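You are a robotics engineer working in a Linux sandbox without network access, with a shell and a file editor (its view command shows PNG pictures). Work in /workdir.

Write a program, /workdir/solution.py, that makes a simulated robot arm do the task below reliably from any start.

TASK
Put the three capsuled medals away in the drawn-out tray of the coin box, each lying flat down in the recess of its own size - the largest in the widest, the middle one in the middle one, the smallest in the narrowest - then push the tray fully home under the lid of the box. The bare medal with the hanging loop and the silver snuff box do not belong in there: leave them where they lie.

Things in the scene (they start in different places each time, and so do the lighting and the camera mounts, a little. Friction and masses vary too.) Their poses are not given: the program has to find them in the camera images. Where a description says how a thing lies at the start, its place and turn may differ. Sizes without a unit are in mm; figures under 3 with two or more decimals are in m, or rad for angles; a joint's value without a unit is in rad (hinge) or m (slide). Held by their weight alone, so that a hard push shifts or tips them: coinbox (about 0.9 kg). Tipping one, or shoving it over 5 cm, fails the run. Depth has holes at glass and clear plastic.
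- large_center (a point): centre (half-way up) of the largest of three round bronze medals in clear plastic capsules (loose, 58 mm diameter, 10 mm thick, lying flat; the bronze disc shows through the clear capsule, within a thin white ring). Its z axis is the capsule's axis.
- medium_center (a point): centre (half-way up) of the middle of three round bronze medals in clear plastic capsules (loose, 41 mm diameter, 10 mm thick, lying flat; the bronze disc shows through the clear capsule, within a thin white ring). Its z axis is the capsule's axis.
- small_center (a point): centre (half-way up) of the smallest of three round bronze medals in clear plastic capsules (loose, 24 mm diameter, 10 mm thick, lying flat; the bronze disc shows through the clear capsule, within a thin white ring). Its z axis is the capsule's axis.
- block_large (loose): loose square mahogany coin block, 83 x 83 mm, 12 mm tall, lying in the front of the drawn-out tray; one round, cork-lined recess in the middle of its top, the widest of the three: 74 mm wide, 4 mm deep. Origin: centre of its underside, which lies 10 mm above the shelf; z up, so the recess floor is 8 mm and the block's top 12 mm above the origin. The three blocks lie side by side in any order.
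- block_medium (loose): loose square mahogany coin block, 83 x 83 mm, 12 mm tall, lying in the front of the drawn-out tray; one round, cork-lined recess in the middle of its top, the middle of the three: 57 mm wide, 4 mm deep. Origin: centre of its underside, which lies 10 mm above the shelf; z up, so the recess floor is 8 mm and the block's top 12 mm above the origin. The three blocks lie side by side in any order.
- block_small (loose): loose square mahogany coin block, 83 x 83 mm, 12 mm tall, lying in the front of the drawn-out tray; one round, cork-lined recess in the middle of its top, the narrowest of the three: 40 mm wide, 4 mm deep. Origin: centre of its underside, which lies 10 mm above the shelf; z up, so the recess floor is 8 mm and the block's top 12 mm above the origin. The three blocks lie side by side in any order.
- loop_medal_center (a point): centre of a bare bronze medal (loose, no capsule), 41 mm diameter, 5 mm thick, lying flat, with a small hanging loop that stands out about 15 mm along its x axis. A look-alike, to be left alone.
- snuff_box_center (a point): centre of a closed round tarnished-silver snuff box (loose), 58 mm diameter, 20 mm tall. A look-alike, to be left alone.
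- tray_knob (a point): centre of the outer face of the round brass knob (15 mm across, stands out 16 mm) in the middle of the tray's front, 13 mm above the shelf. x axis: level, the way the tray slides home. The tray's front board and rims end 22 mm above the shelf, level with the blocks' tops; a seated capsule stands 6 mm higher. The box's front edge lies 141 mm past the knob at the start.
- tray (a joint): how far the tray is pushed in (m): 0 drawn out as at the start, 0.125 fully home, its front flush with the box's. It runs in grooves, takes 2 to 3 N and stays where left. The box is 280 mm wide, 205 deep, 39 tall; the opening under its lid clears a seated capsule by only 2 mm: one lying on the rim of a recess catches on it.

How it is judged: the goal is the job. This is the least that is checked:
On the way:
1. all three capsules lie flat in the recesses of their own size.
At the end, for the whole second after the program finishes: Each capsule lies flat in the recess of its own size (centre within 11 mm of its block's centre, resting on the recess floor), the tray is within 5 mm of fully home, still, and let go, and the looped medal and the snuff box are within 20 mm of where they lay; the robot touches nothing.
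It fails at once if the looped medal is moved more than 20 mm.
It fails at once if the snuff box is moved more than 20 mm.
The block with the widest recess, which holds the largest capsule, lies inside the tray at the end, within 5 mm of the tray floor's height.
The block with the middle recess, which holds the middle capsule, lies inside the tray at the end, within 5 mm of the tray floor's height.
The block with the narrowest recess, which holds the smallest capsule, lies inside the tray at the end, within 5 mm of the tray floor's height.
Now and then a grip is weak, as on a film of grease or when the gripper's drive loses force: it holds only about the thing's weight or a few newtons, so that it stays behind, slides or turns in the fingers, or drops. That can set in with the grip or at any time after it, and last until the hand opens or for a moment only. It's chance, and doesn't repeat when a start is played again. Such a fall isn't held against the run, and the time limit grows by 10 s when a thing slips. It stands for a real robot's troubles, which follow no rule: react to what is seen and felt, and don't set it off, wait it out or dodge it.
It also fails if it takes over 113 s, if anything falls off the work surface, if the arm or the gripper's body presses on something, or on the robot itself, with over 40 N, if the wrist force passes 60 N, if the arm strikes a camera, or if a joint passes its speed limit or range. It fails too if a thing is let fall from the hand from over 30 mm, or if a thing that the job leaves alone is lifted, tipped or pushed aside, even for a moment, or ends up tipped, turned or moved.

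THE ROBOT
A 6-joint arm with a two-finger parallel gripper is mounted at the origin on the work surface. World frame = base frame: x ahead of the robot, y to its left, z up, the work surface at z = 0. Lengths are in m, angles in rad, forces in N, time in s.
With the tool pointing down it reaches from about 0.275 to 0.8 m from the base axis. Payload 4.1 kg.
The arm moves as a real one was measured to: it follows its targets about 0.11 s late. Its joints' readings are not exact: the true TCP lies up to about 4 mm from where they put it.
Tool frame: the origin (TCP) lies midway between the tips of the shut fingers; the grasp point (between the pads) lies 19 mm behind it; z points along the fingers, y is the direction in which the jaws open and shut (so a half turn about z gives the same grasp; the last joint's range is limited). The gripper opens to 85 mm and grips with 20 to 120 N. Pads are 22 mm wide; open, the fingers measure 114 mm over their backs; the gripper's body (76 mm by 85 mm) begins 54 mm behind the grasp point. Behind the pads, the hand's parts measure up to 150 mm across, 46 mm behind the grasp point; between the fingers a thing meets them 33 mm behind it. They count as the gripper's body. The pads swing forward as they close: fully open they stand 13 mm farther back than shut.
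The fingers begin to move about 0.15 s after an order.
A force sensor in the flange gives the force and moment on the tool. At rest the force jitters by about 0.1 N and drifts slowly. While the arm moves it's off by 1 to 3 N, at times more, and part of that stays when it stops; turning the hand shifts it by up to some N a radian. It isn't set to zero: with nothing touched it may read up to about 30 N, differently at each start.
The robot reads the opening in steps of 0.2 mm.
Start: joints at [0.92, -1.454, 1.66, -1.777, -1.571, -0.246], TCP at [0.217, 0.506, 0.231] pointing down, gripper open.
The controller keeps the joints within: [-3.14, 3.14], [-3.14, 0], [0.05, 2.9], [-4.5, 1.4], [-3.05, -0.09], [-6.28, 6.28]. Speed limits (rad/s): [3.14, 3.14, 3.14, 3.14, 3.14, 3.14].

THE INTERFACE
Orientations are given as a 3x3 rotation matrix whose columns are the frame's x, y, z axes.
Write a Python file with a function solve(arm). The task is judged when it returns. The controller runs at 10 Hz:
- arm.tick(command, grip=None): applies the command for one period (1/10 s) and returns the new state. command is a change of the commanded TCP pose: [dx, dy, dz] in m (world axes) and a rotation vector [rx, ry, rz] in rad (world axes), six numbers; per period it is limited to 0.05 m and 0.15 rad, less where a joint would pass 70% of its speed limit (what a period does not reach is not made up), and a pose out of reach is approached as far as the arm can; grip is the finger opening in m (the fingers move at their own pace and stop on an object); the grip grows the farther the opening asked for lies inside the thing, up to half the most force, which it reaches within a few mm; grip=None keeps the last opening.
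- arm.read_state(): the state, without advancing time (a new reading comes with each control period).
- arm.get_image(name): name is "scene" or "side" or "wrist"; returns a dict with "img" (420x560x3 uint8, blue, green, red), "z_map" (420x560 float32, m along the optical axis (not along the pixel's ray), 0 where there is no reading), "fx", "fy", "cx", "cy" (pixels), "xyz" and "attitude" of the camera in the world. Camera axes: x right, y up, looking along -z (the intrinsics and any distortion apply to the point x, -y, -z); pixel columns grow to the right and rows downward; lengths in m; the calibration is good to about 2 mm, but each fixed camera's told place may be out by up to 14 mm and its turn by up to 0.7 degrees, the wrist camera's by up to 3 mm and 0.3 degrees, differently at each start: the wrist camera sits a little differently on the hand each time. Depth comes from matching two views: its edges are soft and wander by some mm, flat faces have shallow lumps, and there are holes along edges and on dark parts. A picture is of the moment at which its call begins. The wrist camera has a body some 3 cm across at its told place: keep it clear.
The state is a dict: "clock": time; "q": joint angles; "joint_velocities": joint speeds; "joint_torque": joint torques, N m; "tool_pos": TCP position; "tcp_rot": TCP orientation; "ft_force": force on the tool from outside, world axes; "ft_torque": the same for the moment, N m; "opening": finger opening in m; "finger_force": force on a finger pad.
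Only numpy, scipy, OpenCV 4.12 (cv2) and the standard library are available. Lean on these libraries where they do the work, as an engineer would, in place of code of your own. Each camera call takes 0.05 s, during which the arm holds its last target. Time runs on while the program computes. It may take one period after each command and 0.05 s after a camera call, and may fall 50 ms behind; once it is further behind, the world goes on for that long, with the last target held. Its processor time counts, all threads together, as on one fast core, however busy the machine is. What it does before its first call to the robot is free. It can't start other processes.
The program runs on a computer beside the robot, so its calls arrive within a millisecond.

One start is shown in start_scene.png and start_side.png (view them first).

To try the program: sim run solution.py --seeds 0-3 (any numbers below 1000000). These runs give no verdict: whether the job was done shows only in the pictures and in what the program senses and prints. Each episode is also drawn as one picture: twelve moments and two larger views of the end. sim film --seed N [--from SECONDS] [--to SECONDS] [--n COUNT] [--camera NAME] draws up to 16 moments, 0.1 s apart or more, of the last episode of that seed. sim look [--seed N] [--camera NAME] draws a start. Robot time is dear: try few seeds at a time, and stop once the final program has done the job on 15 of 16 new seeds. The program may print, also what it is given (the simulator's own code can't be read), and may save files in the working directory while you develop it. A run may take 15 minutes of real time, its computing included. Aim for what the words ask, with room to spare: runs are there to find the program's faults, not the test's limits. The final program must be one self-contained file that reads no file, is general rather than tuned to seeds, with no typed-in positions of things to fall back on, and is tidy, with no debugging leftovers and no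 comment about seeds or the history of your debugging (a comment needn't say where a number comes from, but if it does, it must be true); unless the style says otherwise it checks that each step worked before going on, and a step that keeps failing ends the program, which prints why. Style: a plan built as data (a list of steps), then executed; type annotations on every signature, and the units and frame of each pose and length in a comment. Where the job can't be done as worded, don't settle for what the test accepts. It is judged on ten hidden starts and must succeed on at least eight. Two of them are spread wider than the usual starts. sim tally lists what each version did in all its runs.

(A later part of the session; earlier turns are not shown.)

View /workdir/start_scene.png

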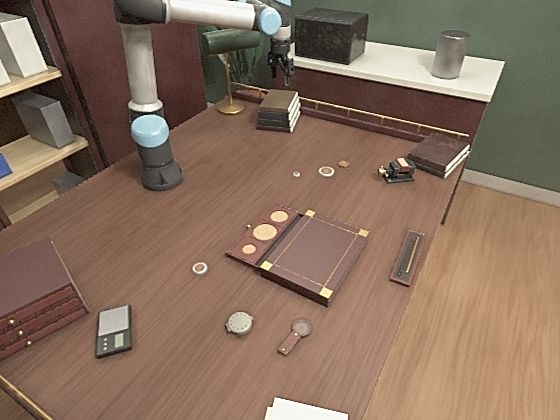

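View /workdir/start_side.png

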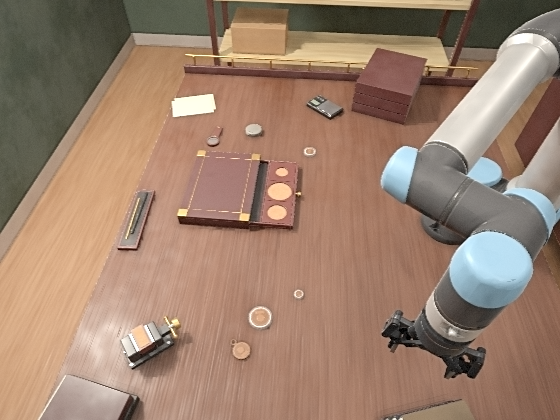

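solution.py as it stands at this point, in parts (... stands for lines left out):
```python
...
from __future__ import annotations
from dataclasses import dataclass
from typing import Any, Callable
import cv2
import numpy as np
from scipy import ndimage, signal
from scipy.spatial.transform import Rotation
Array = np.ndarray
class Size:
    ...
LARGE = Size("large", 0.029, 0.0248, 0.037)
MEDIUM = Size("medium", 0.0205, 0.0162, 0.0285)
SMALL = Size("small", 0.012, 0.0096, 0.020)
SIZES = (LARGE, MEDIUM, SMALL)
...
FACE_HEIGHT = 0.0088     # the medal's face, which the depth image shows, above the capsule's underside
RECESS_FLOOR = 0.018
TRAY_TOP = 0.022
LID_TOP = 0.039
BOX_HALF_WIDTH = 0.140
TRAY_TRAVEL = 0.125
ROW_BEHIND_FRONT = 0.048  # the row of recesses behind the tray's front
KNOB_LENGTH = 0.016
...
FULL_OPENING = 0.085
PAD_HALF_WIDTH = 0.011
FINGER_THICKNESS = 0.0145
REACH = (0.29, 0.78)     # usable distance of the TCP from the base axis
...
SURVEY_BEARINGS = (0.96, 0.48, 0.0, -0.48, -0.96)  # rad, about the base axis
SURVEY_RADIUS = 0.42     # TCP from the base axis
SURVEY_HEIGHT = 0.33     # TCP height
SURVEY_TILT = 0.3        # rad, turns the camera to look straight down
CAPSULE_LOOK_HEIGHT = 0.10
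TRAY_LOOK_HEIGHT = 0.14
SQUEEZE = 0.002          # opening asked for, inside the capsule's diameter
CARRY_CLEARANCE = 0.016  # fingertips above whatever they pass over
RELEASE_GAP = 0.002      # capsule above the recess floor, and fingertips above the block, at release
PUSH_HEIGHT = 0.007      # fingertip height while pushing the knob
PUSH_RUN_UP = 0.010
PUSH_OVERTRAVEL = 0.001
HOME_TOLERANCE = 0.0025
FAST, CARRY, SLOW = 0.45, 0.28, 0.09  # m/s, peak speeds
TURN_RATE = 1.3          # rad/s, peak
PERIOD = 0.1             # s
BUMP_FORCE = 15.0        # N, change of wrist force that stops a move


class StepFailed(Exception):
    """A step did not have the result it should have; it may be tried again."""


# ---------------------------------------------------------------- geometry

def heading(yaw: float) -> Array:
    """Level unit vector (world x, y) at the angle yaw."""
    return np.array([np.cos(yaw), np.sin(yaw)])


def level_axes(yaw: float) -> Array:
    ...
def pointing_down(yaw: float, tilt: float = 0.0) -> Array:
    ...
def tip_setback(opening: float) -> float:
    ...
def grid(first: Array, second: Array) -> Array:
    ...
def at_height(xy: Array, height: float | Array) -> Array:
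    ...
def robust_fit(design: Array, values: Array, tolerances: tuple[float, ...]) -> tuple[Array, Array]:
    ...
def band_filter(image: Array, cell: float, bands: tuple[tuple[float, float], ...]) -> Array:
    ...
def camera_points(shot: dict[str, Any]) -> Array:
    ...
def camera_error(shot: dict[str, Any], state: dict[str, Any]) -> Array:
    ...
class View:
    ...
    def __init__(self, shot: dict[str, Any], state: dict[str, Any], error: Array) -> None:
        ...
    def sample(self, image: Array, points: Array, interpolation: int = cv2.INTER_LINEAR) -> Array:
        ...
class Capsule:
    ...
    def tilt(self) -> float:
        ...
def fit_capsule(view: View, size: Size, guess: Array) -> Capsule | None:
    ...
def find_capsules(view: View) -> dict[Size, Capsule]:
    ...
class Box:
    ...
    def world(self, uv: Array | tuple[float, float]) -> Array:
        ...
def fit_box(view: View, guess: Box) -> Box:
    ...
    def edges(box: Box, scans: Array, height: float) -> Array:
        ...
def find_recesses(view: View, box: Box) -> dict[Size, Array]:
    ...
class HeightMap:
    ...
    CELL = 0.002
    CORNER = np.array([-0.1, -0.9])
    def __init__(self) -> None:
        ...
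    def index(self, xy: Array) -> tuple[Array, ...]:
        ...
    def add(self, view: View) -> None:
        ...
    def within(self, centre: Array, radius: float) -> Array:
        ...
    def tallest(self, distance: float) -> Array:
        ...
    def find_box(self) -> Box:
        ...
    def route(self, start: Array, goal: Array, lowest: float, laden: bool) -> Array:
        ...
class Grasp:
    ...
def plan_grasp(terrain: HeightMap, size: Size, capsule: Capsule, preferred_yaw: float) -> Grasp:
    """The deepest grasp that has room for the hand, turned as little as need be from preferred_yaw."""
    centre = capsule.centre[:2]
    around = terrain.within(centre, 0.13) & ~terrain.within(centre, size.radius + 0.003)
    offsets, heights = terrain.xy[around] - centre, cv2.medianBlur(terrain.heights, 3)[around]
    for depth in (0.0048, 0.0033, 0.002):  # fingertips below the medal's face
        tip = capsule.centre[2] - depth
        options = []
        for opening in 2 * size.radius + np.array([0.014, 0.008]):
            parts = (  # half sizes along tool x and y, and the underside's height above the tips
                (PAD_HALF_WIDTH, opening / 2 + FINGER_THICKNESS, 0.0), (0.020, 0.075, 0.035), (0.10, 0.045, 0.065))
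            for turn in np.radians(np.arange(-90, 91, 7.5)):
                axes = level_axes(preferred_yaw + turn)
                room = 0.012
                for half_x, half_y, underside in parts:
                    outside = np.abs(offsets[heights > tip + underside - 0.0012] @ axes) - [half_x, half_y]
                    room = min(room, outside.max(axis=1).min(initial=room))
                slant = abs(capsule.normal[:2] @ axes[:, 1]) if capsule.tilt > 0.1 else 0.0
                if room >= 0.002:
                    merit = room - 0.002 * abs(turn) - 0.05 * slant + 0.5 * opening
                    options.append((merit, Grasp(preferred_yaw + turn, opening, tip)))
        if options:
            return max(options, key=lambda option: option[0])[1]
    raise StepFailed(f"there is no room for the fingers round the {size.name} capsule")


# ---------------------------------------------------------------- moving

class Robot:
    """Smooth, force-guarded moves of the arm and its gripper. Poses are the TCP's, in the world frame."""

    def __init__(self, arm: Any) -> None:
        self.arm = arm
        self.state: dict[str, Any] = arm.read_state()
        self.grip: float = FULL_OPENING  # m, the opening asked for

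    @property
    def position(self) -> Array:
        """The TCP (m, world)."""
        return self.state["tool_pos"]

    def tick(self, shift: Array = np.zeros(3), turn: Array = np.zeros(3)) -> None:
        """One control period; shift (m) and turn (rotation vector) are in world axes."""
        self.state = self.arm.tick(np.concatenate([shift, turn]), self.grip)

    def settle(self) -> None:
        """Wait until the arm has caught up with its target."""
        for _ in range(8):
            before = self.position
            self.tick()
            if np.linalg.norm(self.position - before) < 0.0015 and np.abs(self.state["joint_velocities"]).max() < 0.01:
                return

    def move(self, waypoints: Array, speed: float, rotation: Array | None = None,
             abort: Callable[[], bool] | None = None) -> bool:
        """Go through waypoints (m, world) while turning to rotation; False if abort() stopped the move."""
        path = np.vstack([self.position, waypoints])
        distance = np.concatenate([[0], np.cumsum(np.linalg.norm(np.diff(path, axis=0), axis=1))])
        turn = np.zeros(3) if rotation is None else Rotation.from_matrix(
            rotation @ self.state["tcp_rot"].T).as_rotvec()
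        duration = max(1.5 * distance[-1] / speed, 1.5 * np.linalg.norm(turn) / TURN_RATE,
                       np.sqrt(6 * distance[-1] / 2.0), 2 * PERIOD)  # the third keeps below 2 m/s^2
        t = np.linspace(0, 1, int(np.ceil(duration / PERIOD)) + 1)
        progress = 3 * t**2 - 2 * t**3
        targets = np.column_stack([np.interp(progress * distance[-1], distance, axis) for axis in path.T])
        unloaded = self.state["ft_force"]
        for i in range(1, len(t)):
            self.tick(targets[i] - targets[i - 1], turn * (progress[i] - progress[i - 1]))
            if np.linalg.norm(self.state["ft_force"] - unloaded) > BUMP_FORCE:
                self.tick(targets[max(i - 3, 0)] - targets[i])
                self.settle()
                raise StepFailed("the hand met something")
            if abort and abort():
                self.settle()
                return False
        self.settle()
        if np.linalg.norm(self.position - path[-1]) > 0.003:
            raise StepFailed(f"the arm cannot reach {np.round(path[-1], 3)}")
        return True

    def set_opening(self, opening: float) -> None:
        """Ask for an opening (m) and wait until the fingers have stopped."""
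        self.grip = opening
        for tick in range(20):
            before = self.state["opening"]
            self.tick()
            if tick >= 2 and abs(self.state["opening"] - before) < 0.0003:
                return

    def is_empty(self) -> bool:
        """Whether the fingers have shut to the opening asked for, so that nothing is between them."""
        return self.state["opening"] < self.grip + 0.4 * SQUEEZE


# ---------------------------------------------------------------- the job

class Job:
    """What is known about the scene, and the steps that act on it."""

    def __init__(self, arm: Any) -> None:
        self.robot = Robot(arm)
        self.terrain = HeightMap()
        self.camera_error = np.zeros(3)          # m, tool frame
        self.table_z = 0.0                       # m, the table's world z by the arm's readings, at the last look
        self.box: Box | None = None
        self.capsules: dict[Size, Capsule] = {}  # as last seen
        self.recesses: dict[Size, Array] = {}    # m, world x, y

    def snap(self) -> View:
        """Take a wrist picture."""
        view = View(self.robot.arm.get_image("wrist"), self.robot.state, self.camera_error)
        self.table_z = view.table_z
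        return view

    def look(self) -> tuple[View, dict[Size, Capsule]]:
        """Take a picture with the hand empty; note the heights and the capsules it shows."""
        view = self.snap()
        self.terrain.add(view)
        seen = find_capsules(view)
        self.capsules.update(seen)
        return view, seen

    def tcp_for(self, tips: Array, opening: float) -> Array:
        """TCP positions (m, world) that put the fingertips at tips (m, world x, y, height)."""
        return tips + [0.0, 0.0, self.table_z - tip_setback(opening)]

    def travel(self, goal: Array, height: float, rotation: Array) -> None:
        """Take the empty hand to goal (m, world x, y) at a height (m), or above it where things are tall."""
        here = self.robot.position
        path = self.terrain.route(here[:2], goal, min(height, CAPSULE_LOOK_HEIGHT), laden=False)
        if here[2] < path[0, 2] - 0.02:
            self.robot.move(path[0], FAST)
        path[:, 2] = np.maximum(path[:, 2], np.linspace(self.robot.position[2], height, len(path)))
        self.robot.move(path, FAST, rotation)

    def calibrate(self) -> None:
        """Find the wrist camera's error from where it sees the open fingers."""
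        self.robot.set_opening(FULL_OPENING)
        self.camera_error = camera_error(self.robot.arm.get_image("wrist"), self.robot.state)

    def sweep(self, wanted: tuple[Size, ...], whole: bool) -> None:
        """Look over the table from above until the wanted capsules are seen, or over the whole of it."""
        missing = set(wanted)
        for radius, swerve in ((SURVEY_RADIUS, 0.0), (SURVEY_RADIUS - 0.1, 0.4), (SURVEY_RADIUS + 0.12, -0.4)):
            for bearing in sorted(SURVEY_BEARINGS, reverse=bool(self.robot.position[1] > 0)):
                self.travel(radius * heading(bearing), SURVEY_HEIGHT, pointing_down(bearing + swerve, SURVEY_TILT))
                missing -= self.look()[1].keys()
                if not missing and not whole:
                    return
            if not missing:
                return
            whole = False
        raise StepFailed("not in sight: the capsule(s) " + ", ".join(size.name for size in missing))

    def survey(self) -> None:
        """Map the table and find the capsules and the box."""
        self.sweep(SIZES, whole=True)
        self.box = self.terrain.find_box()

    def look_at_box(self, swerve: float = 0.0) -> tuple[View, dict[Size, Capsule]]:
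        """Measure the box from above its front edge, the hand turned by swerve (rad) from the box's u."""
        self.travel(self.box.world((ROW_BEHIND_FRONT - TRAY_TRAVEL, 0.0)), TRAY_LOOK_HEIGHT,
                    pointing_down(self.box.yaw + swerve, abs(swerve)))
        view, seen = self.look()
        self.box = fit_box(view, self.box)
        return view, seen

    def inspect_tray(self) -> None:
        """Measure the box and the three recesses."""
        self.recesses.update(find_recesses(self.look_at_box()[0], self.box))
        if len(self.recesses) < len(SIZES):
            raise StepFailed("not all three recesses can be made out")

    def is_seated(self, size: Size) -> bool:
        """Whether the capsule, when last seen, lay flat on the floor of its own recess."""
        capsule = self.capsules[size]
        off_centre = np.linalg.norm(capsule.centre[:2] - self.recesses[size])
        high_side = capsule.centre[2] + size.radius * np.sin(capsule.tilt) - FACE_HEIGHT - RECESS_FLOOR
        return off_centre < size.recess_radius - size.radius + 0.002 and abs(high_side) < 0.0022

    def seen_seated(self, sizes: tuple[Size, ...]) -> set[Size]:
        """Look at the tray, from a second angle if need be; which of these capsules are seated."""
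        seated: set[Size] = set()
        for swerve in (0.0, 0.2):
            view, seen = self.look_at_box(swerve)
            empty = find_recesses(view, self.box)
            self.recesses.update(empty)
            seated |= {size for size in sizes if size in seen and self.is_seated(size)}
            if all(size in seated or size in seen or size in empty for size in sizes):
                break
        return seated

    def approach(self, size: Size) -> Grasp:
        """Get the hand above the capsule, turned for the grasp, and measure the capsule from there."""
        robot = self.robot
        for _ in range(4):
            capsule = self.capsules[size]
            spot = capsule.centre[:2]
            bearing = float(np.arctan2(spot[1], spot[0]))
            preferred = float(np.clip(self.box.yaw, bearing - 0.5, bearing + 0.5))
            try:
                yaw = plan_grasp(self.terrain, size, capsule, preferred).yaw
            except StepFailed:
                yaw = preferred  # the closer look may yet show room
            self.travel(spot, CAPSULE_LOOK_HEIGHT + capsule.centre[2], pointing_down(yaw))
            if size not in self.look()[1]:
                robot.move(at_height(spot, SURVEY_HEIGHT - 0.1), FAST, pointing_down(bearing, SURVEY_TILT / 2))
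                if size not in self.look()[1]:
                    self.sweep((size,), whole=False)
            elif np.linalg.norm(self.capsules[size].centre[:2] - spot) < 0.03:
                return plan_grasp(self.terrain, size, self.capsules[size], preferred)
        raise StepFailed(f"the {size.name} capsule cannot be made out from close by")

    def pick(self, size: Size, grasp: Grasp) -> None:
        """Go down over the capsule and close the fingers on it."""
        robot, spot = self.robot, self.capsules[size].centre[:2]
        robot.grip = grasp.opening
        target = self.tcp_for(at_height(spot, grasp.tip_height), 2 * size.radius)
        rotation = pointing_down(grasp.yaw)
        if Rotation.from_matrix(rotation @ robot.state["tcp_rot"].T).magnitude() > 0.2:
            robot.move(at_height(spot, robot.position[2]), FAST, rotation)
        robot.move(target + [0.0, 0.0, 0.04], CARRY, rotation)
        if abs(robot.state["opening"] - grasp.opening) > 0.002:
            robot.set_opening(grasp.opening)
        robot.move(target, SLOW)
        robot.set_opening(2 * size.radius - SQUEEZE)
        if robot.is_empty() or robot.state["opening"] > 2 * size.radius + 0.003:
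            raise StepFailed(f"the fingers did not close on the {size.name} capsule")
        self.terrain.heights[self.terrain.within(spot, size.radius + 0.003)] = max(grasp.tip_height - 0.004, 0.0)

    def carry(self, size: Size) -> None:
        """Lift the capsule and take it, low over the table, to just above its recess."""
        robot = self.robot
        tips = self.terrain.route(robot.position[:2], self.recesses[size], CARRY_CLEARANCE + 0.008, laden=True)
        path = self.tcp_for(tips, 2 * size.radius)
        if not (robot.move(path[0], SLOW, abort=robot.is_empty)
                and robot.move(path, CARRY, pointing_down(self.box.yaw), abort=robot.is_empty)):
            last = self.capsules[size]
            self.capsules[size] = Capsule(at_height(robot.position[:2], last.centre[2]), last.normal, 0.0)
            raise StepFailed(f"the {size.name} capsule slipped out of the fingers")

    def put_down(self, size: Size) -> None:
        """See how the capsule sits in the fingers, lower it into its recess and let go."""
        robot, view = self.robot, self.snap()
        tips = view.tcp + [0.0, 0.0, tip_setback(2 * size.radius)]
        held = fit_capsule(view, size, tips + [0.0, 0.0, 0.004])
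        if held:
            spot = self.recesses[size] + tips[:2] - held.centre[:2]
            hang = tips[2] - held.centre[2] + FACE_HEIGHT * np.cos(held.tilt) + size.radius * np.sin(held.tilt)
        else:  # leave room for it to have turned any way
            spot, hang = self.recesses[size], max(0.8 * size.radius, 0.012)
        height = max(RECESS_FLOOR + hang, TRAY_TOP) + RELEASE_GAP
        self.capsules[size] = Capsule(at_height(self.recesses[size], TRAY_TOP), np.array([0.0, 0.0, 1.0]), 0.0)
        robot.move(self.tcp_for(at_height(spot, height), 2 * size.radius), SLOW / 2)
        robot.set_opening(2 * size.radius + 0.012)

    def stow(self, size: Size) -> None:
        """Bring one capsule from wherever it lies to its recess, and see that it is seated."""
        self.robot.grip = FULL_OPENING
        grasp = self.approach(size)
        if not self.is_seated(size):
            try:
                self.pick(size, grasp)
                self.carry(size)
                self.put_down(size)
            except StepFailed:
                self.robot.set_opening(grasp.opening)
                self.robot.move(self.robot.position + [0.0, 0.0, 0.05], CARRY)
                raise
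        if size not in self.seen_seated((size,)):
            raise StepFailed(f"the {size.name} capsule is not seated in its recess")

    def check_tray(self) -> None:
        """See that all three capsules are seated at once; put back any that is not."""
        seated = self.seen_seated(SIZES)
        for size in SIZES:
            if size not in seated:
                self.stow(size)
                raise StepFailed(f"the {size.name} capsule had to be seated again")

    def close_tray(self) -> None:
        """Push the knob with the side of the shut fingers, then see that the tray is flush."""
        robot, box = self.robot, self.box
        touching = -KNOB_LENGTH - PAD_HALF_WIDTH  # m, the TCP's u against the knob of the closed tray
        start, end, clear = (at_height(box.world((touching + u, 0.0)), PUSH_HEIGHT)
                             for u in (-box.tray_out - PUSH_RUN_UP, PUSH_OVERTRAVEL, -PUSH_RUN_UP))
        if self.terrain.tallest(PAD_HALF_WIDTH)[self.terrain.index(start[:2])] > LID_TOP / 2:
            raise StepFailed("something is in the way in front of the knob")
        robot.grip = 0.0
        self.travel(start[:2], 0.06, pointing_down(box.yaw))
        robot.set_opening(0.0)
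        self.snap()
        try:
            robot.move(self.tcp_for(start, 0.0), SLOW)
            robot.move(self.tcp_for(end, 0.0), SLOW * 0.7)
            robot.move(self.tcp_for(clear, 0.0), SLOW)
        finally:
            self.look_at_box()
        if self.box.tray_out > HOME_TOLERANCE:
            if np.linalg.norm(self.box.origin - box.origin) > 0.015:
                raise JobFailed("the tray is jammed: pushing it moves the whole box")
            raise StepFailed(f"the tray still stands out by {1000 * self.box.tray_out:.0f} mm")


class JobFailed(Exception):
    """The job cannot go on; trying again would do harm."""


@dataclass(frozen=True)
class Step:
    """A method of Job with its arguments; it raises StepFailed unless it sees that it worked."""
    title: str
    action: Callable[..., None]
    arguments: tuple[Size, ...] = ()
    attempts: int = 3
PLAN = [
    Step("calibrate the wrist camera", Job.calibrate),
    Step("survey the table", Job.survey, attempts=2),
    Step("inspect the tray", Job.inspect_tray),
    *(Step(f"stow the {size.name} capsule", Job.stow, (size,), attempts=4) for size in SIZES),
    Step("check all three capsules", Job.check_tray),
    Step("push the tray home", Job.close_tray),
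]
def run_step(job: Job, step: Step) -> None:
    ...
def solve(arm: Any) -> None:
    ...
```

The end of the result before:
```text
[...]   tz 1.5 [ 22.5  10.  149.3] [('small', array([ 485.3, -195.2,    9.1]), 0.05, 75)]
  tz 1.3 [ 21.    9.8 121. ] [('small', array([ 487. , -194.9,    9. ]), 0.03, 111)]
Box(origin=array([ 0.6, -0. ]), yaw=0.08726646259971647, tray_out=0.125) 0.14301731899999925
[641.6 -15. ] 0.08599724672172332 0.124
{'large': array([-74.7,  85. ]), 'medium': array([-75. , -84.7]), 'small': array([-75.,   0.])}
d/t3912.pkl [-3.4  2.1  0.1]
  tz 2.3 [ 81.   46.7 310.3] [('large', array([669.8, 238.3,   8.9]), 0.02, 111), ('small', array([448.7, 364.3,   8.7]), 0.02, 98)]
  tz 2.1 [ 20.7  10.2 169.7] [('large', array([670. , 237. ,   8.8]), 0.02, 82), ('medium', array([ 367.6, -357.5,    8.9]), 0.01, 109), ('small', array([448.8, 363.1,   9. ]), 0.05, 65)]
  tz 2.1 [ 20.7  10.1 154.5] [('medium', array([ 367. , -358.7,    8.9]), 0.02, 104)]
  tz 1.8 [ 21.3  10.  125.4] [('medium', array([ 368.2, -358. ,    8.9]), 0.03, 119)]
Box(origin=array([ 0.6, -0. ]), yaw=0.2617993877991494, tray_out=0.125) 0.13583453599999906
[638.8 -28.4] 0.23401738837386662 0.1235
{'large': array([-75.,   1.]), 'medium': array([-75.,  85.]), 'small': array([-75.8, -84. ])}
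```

```bash
cd /workdir; sed -i 's/capsule.tilt > 0.1 else/capsule.tilt > 0.15 else/' solution.py; sim run dev.py --seeds 1
```

```text
seed 1: ran (28.86 s, 1.91 s of it while the program computed)
  peaks (forces smoothed over 0.04 s; joint_speed as a share of its limit): {'wrist_N': 5.34, 'joint_speed': 0.34}
  printed:
    tag 11277
      0.3 s  done: calibrate the wrist camera
      7.1 s  done: survey the table
       box 9.3 [596.7  -8.9] 0.231 124.5
      9.3 s  done: inspect the tray
     14.2 s  stow the large capsule, attempt 1: the fingers did not close on the large capsule
     18.6 s  stow the large capsule, attempt 2: the fingers did not close on the large capsule
     23.1 s  stow the large capsule, attempt 3: the fingers did not close on the large capsule
     27.6 s  stow the large capsule, attempt 4: the fingers did not close on the large capsule
    Stopped: could not stow the large capsule in 4 attempts
seed 1 drawn, picture: /workdir/pics/film_16_1.png
1 run
```

```bash
cd /workdir; python3 -c "
import pickle,numpy as np
np.set_printoptions(precision=1,suppress=True)
I,L=pickle.load(open('d/r11277.pkl','rb'))
for s,g in L:
  if 11<s['clock']<14:print(round(s['clock'],1),s['tool_pos']*1e3,round(g*1e3,1),round(s['opening']*1e3,1),round(s['finger_force'],1),s['ft_force'])
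"; sim film --seed 1 --from 11 --to 14.2 --n 8 --camera wrist
```

```text
11.1 [511.5 282.8 107.5] 72.0 85.0 0.0 [ -1.7 -12.2  -3.9]
11.2 [512. 283. 100.] 72.0 79.4 0.0 [ -1.8 -11.1  -2.4]
11.3 [512.5 283.3  84.8] 72.0 72.1 0.0 [ -1.5 -10.9  -4. ]
11.4 [513.  283.5  66.3] 72.0 71.9 0.0 [ -0.6 -12.2  -5.7]
11.5 [513.2 283.7  50.9] 72.0 71.9 0.0 [ -0.8 -11.8  -6.2]
11.6 [513.4 283.8  43.4] 72.0 71.9 0.0 [ -1.9 -11.1  -5.4]
11.7 [513.5 283.9  41.8] 72.0 71.9 0.0 [ -1.6 -11.8  -5.2]
11.8 [513.6 283.9  41.7] 72.0 71.9 0.0 [ -1.4 -11.8  -5.2]
11.9 [513.7 284.   41.3] 72.0 71.9 0.0 [ -1.1 -11.5  -4.5]
12.0 [513.7 284.   38.9] 72.0 71.9 0.0 [ -0.7 -12.3  -4.5]
12.1 [513.7 284.   33.5] 72.0 71.9 0.0 [ -0.6 -11.4  -4.6]
12.2 [513.7 284.   25.9] 72.0 71.9 0.0 [ -1.9 -10.4  -3.6]
12.3 [513.7 284.   17.7] 72.0 71.9 0.0 [ -1.  -11.5  -3.5]
12.4 [513.6 283.9  10.2] 72.0 71.9 0.0 [ -0.7 -12.1  -4.7]
12.5 [513.5 283.9   4.7] 72.0 71.9 0.0 [ -1.8 -11.   -4.1]
12.6 [513.5 283.9   2.2] 72.0 71.9 0.0 [ -1.1 -10.3  -4.1]
12.7 [513.6 283.9   1.7] 72.0 71.9 0.0 [ -1.7 -10.5  -3.4]
12.8 [513.6 283.9   1.7] 56.0 71.9 0.0 [ -1.8 -10.5  -3.6]
12.9 [513.6 283.9   1.7] 56.0 66.2 0.0 [ -1.6 -10.7  -3.9]
13.0 [513.8 284.    2. ] 56.0 56.4 23.7 [ -2.6 -11.9   1.6]
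13.1 [513.8 284.    2. ] 56.0 56.4 24.3 [ -2.2 -11.5   0.6]
13.2 [513.8 284.    2. ] 72.0 56.4 24.3 [ -2.3 -11.7   0.5]
13.3 [513.7 284.    1.8] 72.0 62.4 0.0 [ -1.2 -11.1  -3.7]
13.4 [513.6 283.9   1.7] 72.0 71.9 0.0 [ -1.1 -11.3  -3.8]
13.5 [513.6 283.9   1.7] 72.0 71.9 0.0 [ -1.  -11.2  -3.7]
13.6 [513.4 283.9   3.1] 72.0 71.9 0.0 [ -1.5 -12.4  -6. ]
13.7 [513.4 283.8  11.1] 72.0 71.9 0.0 [ -0.9 -11.5  -7.5]
13.8 [513.6 283.9  26.4] 72.0 71.9 0.0 [ -0.4 -11.7  -5.8]
13.9 [513.9 284.   41.8] 72.0 71.9 0.0 [ -1.7 -12.7  -5. ]
14.0 [514.  284.1  50. ] 72.0 71.9 0.0 [ -0.3 -11.7  -4.1]
picture: /workdir/pics/part_0_1.png
```

```bash
cd /workdir; python3 - <<'E'
s=open('solution.py').read()
s=s.replace('''have shut to the opening asked for, so that nothing is between them."""
        return self.state["opening"] < self.grip + 0.4 * SQUEEZE''','''have shut to the opening asked for and feel nothing between them."""
        return self.state["opening"] < self.grip + 0.4 * SQUEEZE and self.state["finger_force"] < 1.0''')
open('solution.py','w').write(s)
E
sim run dev.py --seeds 1
```

```text
seed 1: ran (52.26 s, 2.41 s of it while the program computed)
  peaks (forces smoothed over 0.04 s; joint_speed as a share of its limit): {'wrist_N': 5.27, 'joint_speed': 0.41}
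  printed:
    tag 11277
      0.3 s  done: calibrate the wrist camera
      7.2 s  done: survey the table
       box 9.3 [596.9  -9.4] 0.229 125.0
      9.3 s  done: inspect the tray
       pick 13.1 large [513.7 283.9   8.8] yaw 0.23 open 72 tip 4.0 w 56.4 F 24.4
       held (array([0.4, 1.1, 9. ]), 0.01)
       box 18.3 [596.7  -9.4] 0.228 124.5
       seat 18.3 [('large', array([-0.8, -0.8, 26.8]), 0.01)]
     18.3 s  done: stow the large capsule
       pick 25.5 medium [679.9 211.3   8.8] yaw -1.08 open 55 tip 4.0 w 39.4 F 21.6
       held (array([0.9, 1.2, 6.2]), 0.02)
       box 32.0 [596.9  -9.2] 0.231 125.0
       seat 32.0 [('medium', array([-0.5, -0.2, 26.7]), 0.02)]
     32.0 s  done: stow the medium capsule
       pick 35.7 small [ 622.  -288.8    8.8] yaw 0.07 open 38 tip 4.0 w 22.4 F 18.3
       held (array([0.7, 0.7, 4.8]), 0.02)
       box 42.3 [596.7  -9.3] 0.23 124.5
       seat 42.3 [('small', array([-1.3, -1. , 26.8]), 0.02)]
     42.3 s  done: stow the small capsule
       box 42.7 [597.1  -9.3] 0.228 125.0
       seat 42.7 [('large', array([-0.6, -0.6, 26.7]), 0.01), ('medium', array([-0.3, -0.5, 26.8]), 0.03), ('small', array([-1.7, -1.4, 26.9]), 0.01)]
     42.7 s  done: check all three capsules
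       box 50.8 [598.3  -9. ] 0.228 1.0
     50.8 s  done: push the tray home
seed 1 drawn, picture: /workdir/pics/film_17_1.png
1 run
```

View /workdir/pics/film_17_1.png

```bash
cd /workdir; python3 -c "
import pickle,numpy as np,cv2
np.set_printoptions(precision=1,suppress=True)
I,L=pickle.load(open('d/r11277.pkl','rb'))
for s,g in L:
  if 44.5<s['clock']<49.6:print(round(s['clock'],1),s['tool_pos']*1e3,round(s['opening']*1e3,1),s['ft_force'])
print(len(I));J=[i['img'] for i in I[-9:]]
cv2.imwrite('m.png',np.vstack([np.hstack(J[k:k+3]) for k in (0,3,6)]))
"
```

View /workdir/m.png

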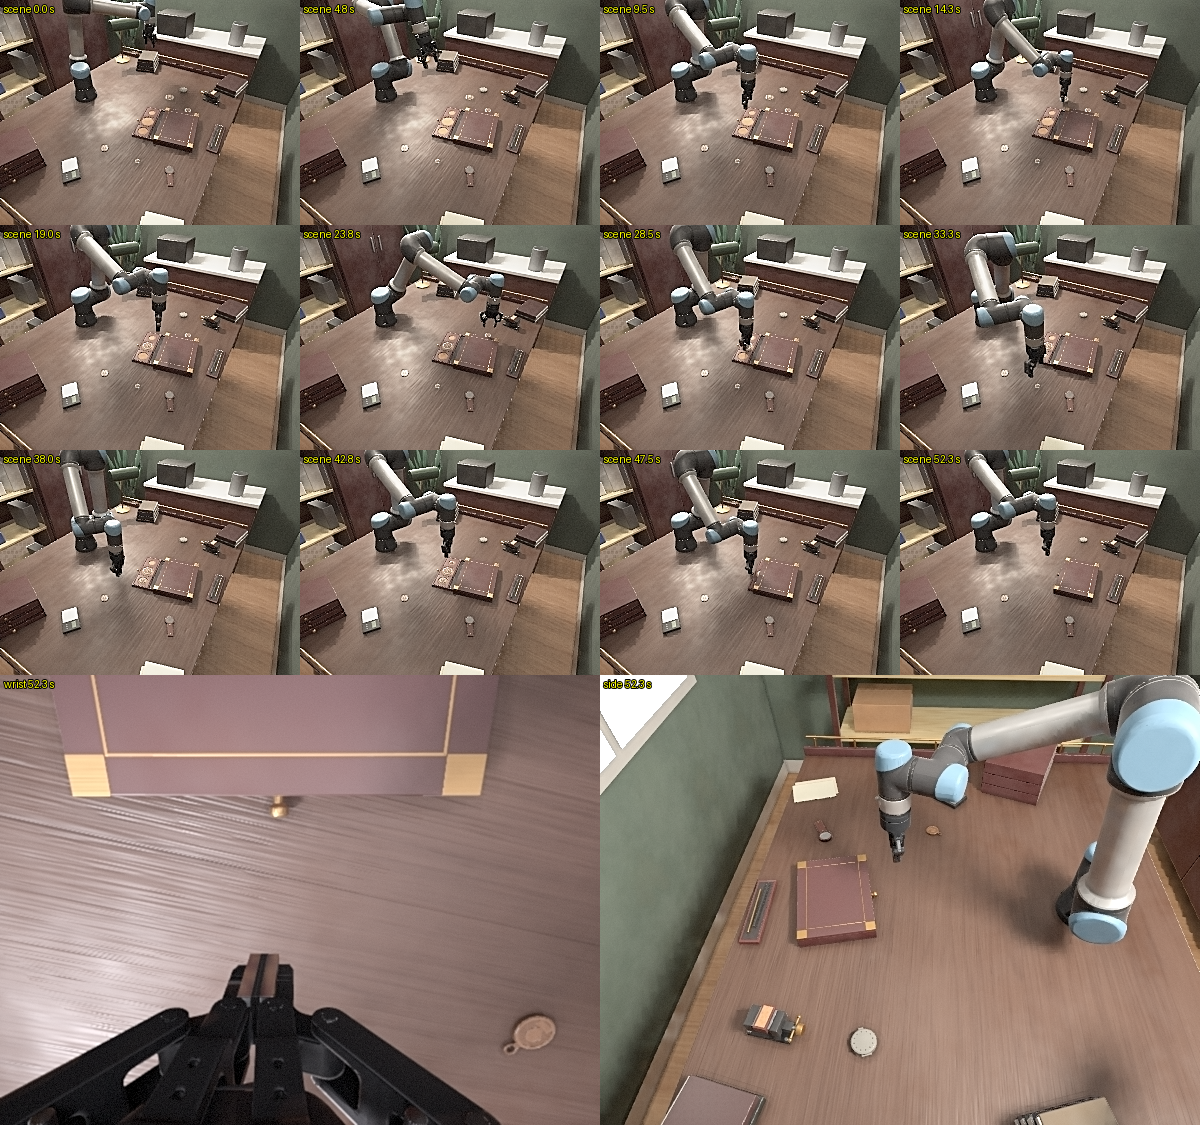

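```text
44.6 [439.4 -46.   38.8] 0.0 [ -0.9 -10.7  -4.2]
44.7 [439.3 -46.   30.5] 0.0 [ -2.4 -11.6  -6. ]
44.8 [439.3 -46.   22.7] 0.0 [ -0.3 -11.9  -3.8]
44.9 [439.2 -46.   16.1] 0.0 [ -0.9 -11.8  -4.2]
45.0 [439.2 -46.   11.5] 0.0 [ -0.8 -11.7  -5.3]
45.1 [439.2 -46.    9.5] 0.0 [ -2.  -11.6  -5. ]
45.2 [439.3 -46.    9.1] 0.0 [ -1.7 -11.5  -4.3]
45.3 [439.3 -45.9   9. ] 0.0 [ -1.4 -11.5  -4.2]
45.4 [439.8 -45.9   9.1] 0.0 [ -1.  -11.7  -4.2]
45.5 [440.8 -45.6   9.1] 0.0 [ -1.5 -11.7  -4.9]
45.6 [442.5 -45.3   9. ] 0.0 [ -1.4 -12.2  -4.5]
45.7 [444.7 -44.7   9.1] 0.0 [ -1.9 -12.6  -4.9]
45.8 [447.5 -44.1   9.1] 0.0 [ -1.6 -11.9  -5.3]
45.9 [450.7 -43.4   9. ] 0.0 [ -4.2 -12.   -4.6]
46.0 [454.5 -42.5   9. ] 0.0 [ -3.9 -12.4  -4.1]
46.1 [458.7 -41.5   9. ] 0.0 [ -3.5 -10.2  -4.8]
46.2 [463.3 -40.4   9. ] 0.0 [ -3.5 -12.2  -4.1]
46.3 [468.3 -39.3   9. ] 0.0 [ -3.8 -11.2  -3.1]
46.4 [473.5 -38.1   9. ] 0.0 [ -3.5 -10.7  -3.7]
46.5 [479.  -36.8   9.1] 0.0 [ -4.6 -11.5  -2.5]
46.6 [484.6 -35.5   9.1] 0.0 [ -4.8 -12.   -2.7]
46.7 [490.4 -34.2   9.1] 0.0 [ -2.9 -11.9  -3.7]
46.8 [496.3 -32.8   9.1] 0.0 [ -2.9 -12.5  -2.9]
46.9 [502.3 -31.4   9.1] 0.0 [ -3.3 -11.5  -3.8]
47.0 [508.3 -30.    9.1] 0.0 [ -3.8 -11.6  -2.4]
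47.1 [514.3 -28.6   9.1] 0.0 [ -3.2 -11.   -3.9]
47.2 [520.3 -27.3   9.1] 0.0 [ -3.9 -12.3  -3.5]
47.3 [526.1 -25.9   9.1] 0.0 [ -4.2 -12.1  -2.9]
47.4 [531.7 -24.6   9.1] 0.0 [ -3.  -13.   -2.2]
47.5 [537.2 -23.3   9.1] 0.0 [ -2.2 -12.1  -2.3]
47.6 [542.4 -22.1   9.1] 0.0 [ -2.6 -12.5  -2.4]
47.7 [547.4 -21.    9.1] 0.0 [ -3.  -12.   -3.2]
47.8 [552.  -19.9   9.1] 0.0 [ -2.9 -11.6  -2.9]
47.9 [556.2 -18.9   9.1] 0.0 [ -2.7 -12.   -2.9]
48.0 [560.  -18.    9.1] 0.0 [ -2.7 -12.3  -2. ]
48.1 [563.3 -17.3   9.1] 0.0 [ -2.7 -12.8  -3. ]
48.2 [566.2 -16.6   9.1] 0.0 [ -1.4 -12.1  -3.8]
48.3 [568.5 -16.1   9.1] 0.0 [ -2.8 -12.   -3.1]
48.4 [570.2 -15.7   9.1] 0.0 [ -2.4 -11.7  -3. ]
48.5 [571.1 -15.4   9. ] 0.0 [ -4.2 -11.9  -1.9]
48.6 [571.6 -15.3   9.1] 0.0 [ -4.6 -12.4  -1.6]
48.7 [570.7 -15.5   9. ] 0.0 [ -0.8 -11.2  -4.8]
48.8 [566.5 -16.4   9. ] 0.0 [  0.3 -11.9  -5.1]
48.9 [562.4 -17.3   9. ] 0.0 [ -0.9 -11.9  -4.1]
49.0 [561.4 -17.5   9.1] 0.0 [ -0.5 -12.   -3.9]
49.1 [561.3 -17.6   9. ] 0.0 [ -0.7 -12.1  -3.9]
49.2 [561.1 -17.5  10.2] 0.0 [ -0.9 -12.2  -5.5]
49.3 [561.  -17.5  17.5] 0.0 [ -0.  -12.5  -6. ]
49.4 [561.2 -17.6  33.3] 0.0 [ -0.3 -11.3  -6.5]
49.5 [561.4 -17.6  54. ] 0.0 [ -1.1 -11.6  -4.6]
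19
```

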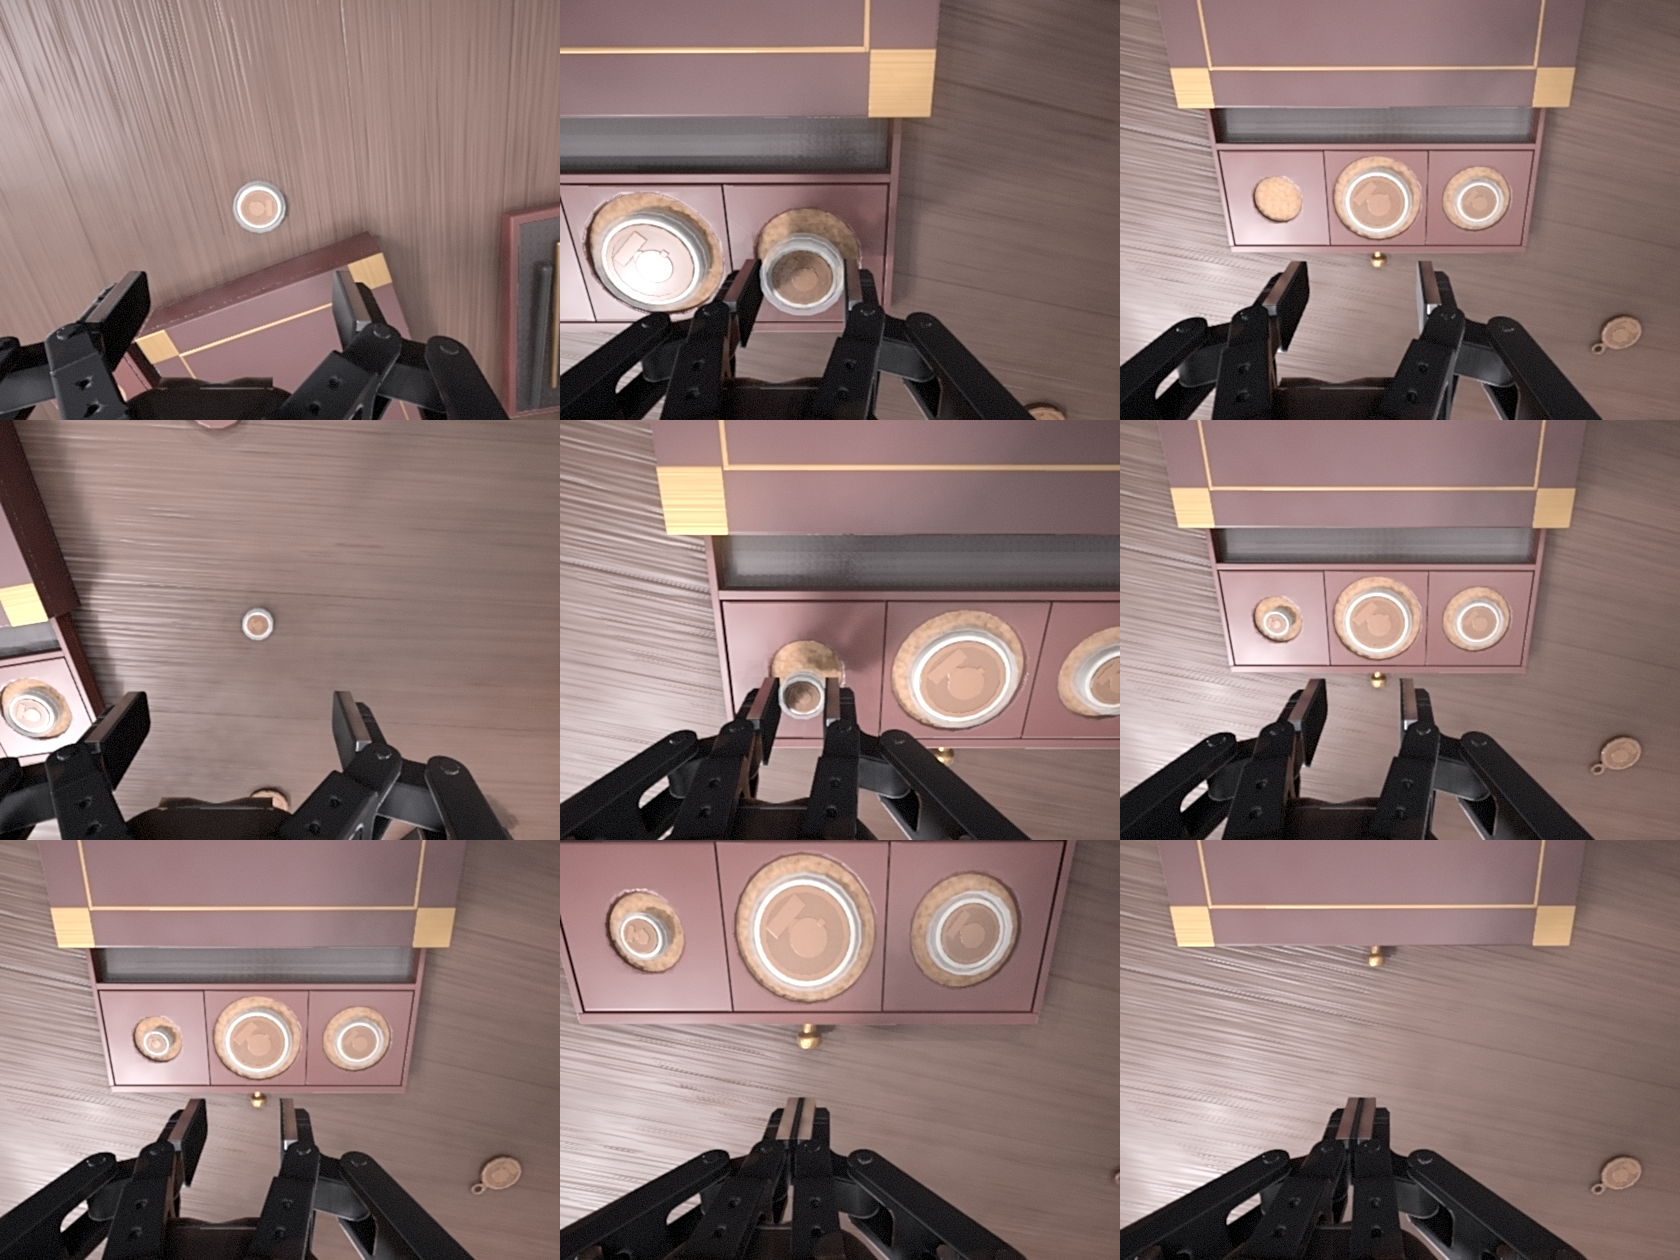

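```bash
cd /workdir; python3 - <<'E'
s=open('solution.py').read()
def rep(a,b):
    global s
    assert s.count(a)==1,a
    s=s.replace(a,b)
a=s.index("        self.robot.grip = FULL_OPENING\n        grasp");b=s.index("        if size not in self.seen_seated((size,))")
s=s[:a]+'''        if not self.holding:
            self.robot.grip = FULL_OPENING
            grasp = self.approach(size)
            if not self.is_seated(size):
                self.pick(size, grasp)
        if self.holding:
            self.carry(size)
            self.put_down(size)
'''+s[b:]
rep('''            raise StepFailed(f"the fingers did not close on the {size.name} capsule")
''','''            self.let_go(grasp.opening)
            raise StepFailed(f"the fingers did not close on the {size.name} capsule")
        self.holding = True
''')
rep('''            last = self.capsules[size]
            self.capsules[size] = Capsule(at_height(robot.position[:2], last.centre[2]), last.normal, 0.0)
''','''            self.expect(size, robot.position[:2])
            self.let_go(2 * size.radius + RELEASE_SPREAD)
''')
rep('''        self.capsules[size] = Capsule(at_height(self.recesses[size], TRAY_TOP), np.array([0.0, 0.0, 1.0]), 0.0)
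''','')
rep('''        robot.set_opening(2 * size.radius + 0.012)
''','''        self.expect(size, spot)
        self.let_go(2 * size.radius + RELEASE_SPREAD)
''')
rep('''    def pick(self''','''    def let_go(self, opening: float) -> None:
        """Open the fingers (m) and lift them straight up, clear of the capsule."""
        self.robot.set_opening(opening)
        self.holding = False
        self.robot.move(self.robot.position + [0.0, 0.0, 0.05], CARRY)

    def expect(self, size: Size, spot: Array) -> None:
        """Note where (m, world x, y) to look for a capsule that has left the hand."""
        below = self.terrain.heights[self.terrain.index(spot)]
        self.capsules[size] = Capsule(at_height(spot, below + FACE_HEIGHT), np.array([0.0, 0.0, 1.0]), 0.0)

    def pick(self''')
rep("PUSH_HEIGHT =","RELEASE_SPREAD = 0.012   # opening beyond the capsule's diameter, at release\nPUSH_HEIGHT =")
rep('''        self.box: Box | None = None
''','''        self.holding = False                     # whether a capsule was taken and not yet let go
        self.box: Box | None = None
''')
j='''class JobFailed(Exception):
    """The job cannot go on; trying again would do harm."""


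'''
rep(j,'')
rep("# ---------------------------------------------------------------- geometry",j.replace("; trying again would do harm","")+"# ---------------------------------------------------------------- geometry")
open('solution.py','w').write(s)
E
sim run dev.py --seeds 2-6 | grep -v 'done: [cis]'
```

```text
seed 2: ran (49.21 s, 2.46 s of it while the program computed)
  peaks (forces smoothed over 0.04 s; joint_speed as a share of its limit): {'wrist_N': 5.21, 'joint_speed': 0.32}
  printed:
    tag 3912
       box 9.4 [640.6 -27.5] 0.235 124.5
       pick 13.1 large [670.8 238.    8.9] yaw 0.24 open 72 tip 4.1 w 56.4 F 24.8
       held None
       box 18.1 [640.5 -27.5] 0.235 124.8
       seat 18.1 [('large', array([-0.1,  0.9, 26.8]), 0.0)]
       pick 22.2 medium [ 367.4 -359.4    8.9] yaw -0.28 open 55 tip 4.1 w 39.4 F 21.9
       held None
       box 28.1 [640.5 -27.6] 0.235 124.5
       seat 28.1 [('medium', array([-0.5, -0.4, 26.9]), 0.01)]
       pick 32.3 small [449.6 364.7   9. ] yaw 0.23 open 38 tip 4.2 w 22.4 F 18.4
       held (array([-0.7, -0.1,  4.6]), 0.02)
       box 39.3 [640.4 -27.3] 0.234 124.5
       seat 39.3 [('small', array([ 0.7,  0.4, 27. ]), 0.02)]
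       box 39.7 [640.4 -27.4] 0.235 124.5
       seat 39.7 [('large', array([ 0. ,  1.2, 26.8]), 0.0), ('medium', array([-0.3, -0.5, 26.9]), 0.03), ('small', array([ 0.9,  0.2, 26.9]), 0.04)]
       box 47.8 [641.6 -27.1] 0.237 1.5
     47.8 s  done: push the tray home
seed 3: ran (48.58 s, 2.62 s of it while the program computed)
  peaks (forces smoothed over 0.04 s; joint_speed as a share of its limit): {'wrist_N': 4.19, 'joint_speed': 0.34}
  printed:
    tag 298
       box 9.6 [643.7 -15.2] 0.085 125.0
       pick 14.1 large [463.1 530.1   8.9] yaw 0.35 open 72 tip 4.1 w 56.4 F 25.3
       held None
       box 20.3 [643.6 -15.3] 0.085 125.0
       seat 20.3 [('large', array([-0.5,  0.8, 26.9]), 0.01)]
       pick 23.9 medium [519.7 176.4   8.8] yaw 0.08 open 55 tip 4.0 w 39.4 F 22.3
       held None
       box 29.5 [643.6 -15.6] 0.084 125.0
       seat 29.5 [('medium', array([ 0.4,  0.6, 26.8]), 0.02)]
       pick 33.0 small [ 487.1 -195.5    8.9] yaw 0.08 open 38 tip 4.1 w 22.4 F 18.7
       held (array([-0.5,  0.3,  4.9]), 0.04)
       box 38.6 [643.4 -15.3] 0.084 124.5
       seat 38.6 [('small', array([ 0.7, -0.2, 26.8]), 0.04)]
       box 39.0 [643.4 -15.3] 0.083 125.0
       seat 39.0 [('large', array([-0.3,  0.5, 26.9]), 0.01), ('medium', array([ 0.4,  0.7, 26.8]), 0.02), ('small', array([ 0.4, -0.2, 26.9]), 0.03)]
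       box 47.0 [645.1 -15.2] 0.082 1.2
     47.0 s  done: push the tray home
seed 4: ran (52.94 s, 2.59 s of it while the program computed)
  peaks (forces smoothed over 0.04 s; joint_speed as a share of its limit): {'wrist_N': 4.85, 'joint_speed': 0.35}
  printed:
    tag 1465
       box 9.6 [620.5   8.2] -0.248 124.5
       pick 13.8 large [489.3 476.6   8.8] yaw 0.27 open 72 tip 4.0 w 56.4 F 25.0
       held (array([ 0.5, -0.2,  9.2]), 0.0)
       box 21.3 [620.6   8.2] -0.251 125.0
       seat 21.3 [('large', array([ 0.3,  0.9, 26.8]), 0.0)]
       pick 25.4 medium [ 406.9 -397.6    8.9] yaw -0.27 open 55 tip 4.1 w 39.4 F 21.9
       held (array([ 0.4, -0.2,  6.1]), 0.02)
       box 32.3 [620.4   8.1] -0.247 124.5
       seat 32.3 [('medium', array([-0.7,  0.2, 26.8]), 0.01)]
       pick 37.0 small [399.6 401.7   8.9] yaw 0.29 open 38 tip 4.1 w 22.4 F 18.5
       held (array([ 0.4, -0.2,  4.7]), 0.05)
       box 43.0 [620.5   7.9] -0.251 125.0
       seat 43.0 [('small', array([-1.7,  0.2, 26.9]), 0.07)]
       box 43.5 [620.5   8.2] -0.246 125.0
       seat 43.5 [('large', array([ 0.4,  0.7, 26.8]), 0.0), ('medium', array([-0.6,  0.3, 26.8]), 0.02), ('small', array([-1.4,  0.1, 26.9]), 0.06)]
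       box 51.4 [622.    8.1] -0.25 1.0
     51.4 s  done: push the tray home
seed 5: ran (49.63 s, 2.88 s of it while the program computed)
  peaks (forces smoothed over 0.04 s; joint_speed as a share of its limit): {'wrist_N': 4.41, 'joint_speed': 0.37}
  printed:
    tag 13237
       box 9.6 [604.4  17.2] -0.494 125.0
       pick 13.7 large [ 604.9 -294.8    8.9] yaw -0.49 open 72 tip 4.1 w 56.4 F 25.2
       held (array([ 0.5, -0.2,  9.3]), 0.01)
       box 20.7 [604.3  16.9] -0.494 124.5
       seat 20.7 [('large', array([-0.5,  0. , 26.8]), 0.01)]
       pick 24.6 medium [378.2 321.8   9. ] yaw 0.20 open 55 tip 4.2 w 39.4 F 22.1
       held (array([0.8, 0.4, 6.2]), 0.01)
       box 30.4 [604.4  17. ] -0.492 125.0
       seat 30.4 [('medium', array([-1. , -0.4, 26.9]), 0.0)]
       pick 34.2 small [ 448.3 -243.7    8.9] yaw -0.49 open 38 tip 4.1 w 22.4 F 18.8
       held (array([0.7, 0.1, 4.8]), 0.04)
       box 39.7 [604.4  17.1] -0.493 125.0
       seat 39.7 [('small', array([-1.4, -0.1, 26.9]), 0.0)]
       box 40.1 [604.3  17.1] -0.493 124.5
       seat 40.1 [('large', array([-0.8, -0.3, 26.7]), 0.01), ('medium', array([-1. , -0.6, 26.9]), 0.01), ('small', array([-1.4,  0. , 26.9]), 0.04)]
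       box 48.1 [605.7  16.3] -0.494 1.0
     48.1 s  done: push the tray home
seed 6: ran (48.25 s, 2.2 s of it while the program computed)
  peaks (forces smoothed over 0.04 s; joint_speed as a share of its limit): {'wrist_N': 5.31, 'joint_speed': 0.35}
  printed:
    tag 15297
       box 9.0 [608.3 -10.6] 0.281 125.0
       pick 13.1 large [ 494.3 -405.     9. ] yaw -0.19 open 72 tip 4.2 w 56.4 F 24.8
       held (array([0.3, 0.1, 9.1]), 0.01)
       box 20.0 [608.4 -11. ] 0.281 125.0
       seat 20.0 [('large', array([-0.9,  0. , 26.8]), 0.0)]
       pick 23.8 medium [556.  257.7   8.9] yaw 0.28 open 55 tip 4.1 w 39.4 F 22.0
       held (array([ 0.5, -0. ,  6.2]), 0.01)
       box 29.4 [608.5 -10.8] 0.281 125.2
       seat 29.4 [('medium', array([-0.9,  0.2, 26.8]), 0.01)]
       pick 33.0 small [ 459.5 -238.3    9. ] yaw 0.02 open 38 tip 4.2 w 22.4 F 18.5
       held (array([0.3, 0.4, 4.7]), 0.03)
       box 38.2 [607.9 -10.7] 0.28 124.5
       seat 38.2 [('small', array([-0.2,  0.2, 27. ]), 0.02)]
       box 38.6 [608.2 -11. ] 0.28 124.0
       seat 38.6 [('large', array([-0.8,  0. , 26.7]), 0.01), ('medium', array([-0.7,  0.3, 26.9]), 0.01), ('small', array([-0.3, -0.1, 26.9]), 0.01)]
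       box 46.8 [609.7 -10.6] 0.28 1.0
     46.8 s  done: push the tray home
seed 2 drawn, picture: /workdir/pics/film_22_2.png
seed 3 drawn, picture: /workdir/pics/film_22_3.png
seed 4 drawn, picture: /workdir/pics/film_22_4.png
seed 5 drawn, picture: /workdir/pics/film_22_5.png
seed 6 drawn, picture: /workdir/pics/film_22_6.png
5 run
```

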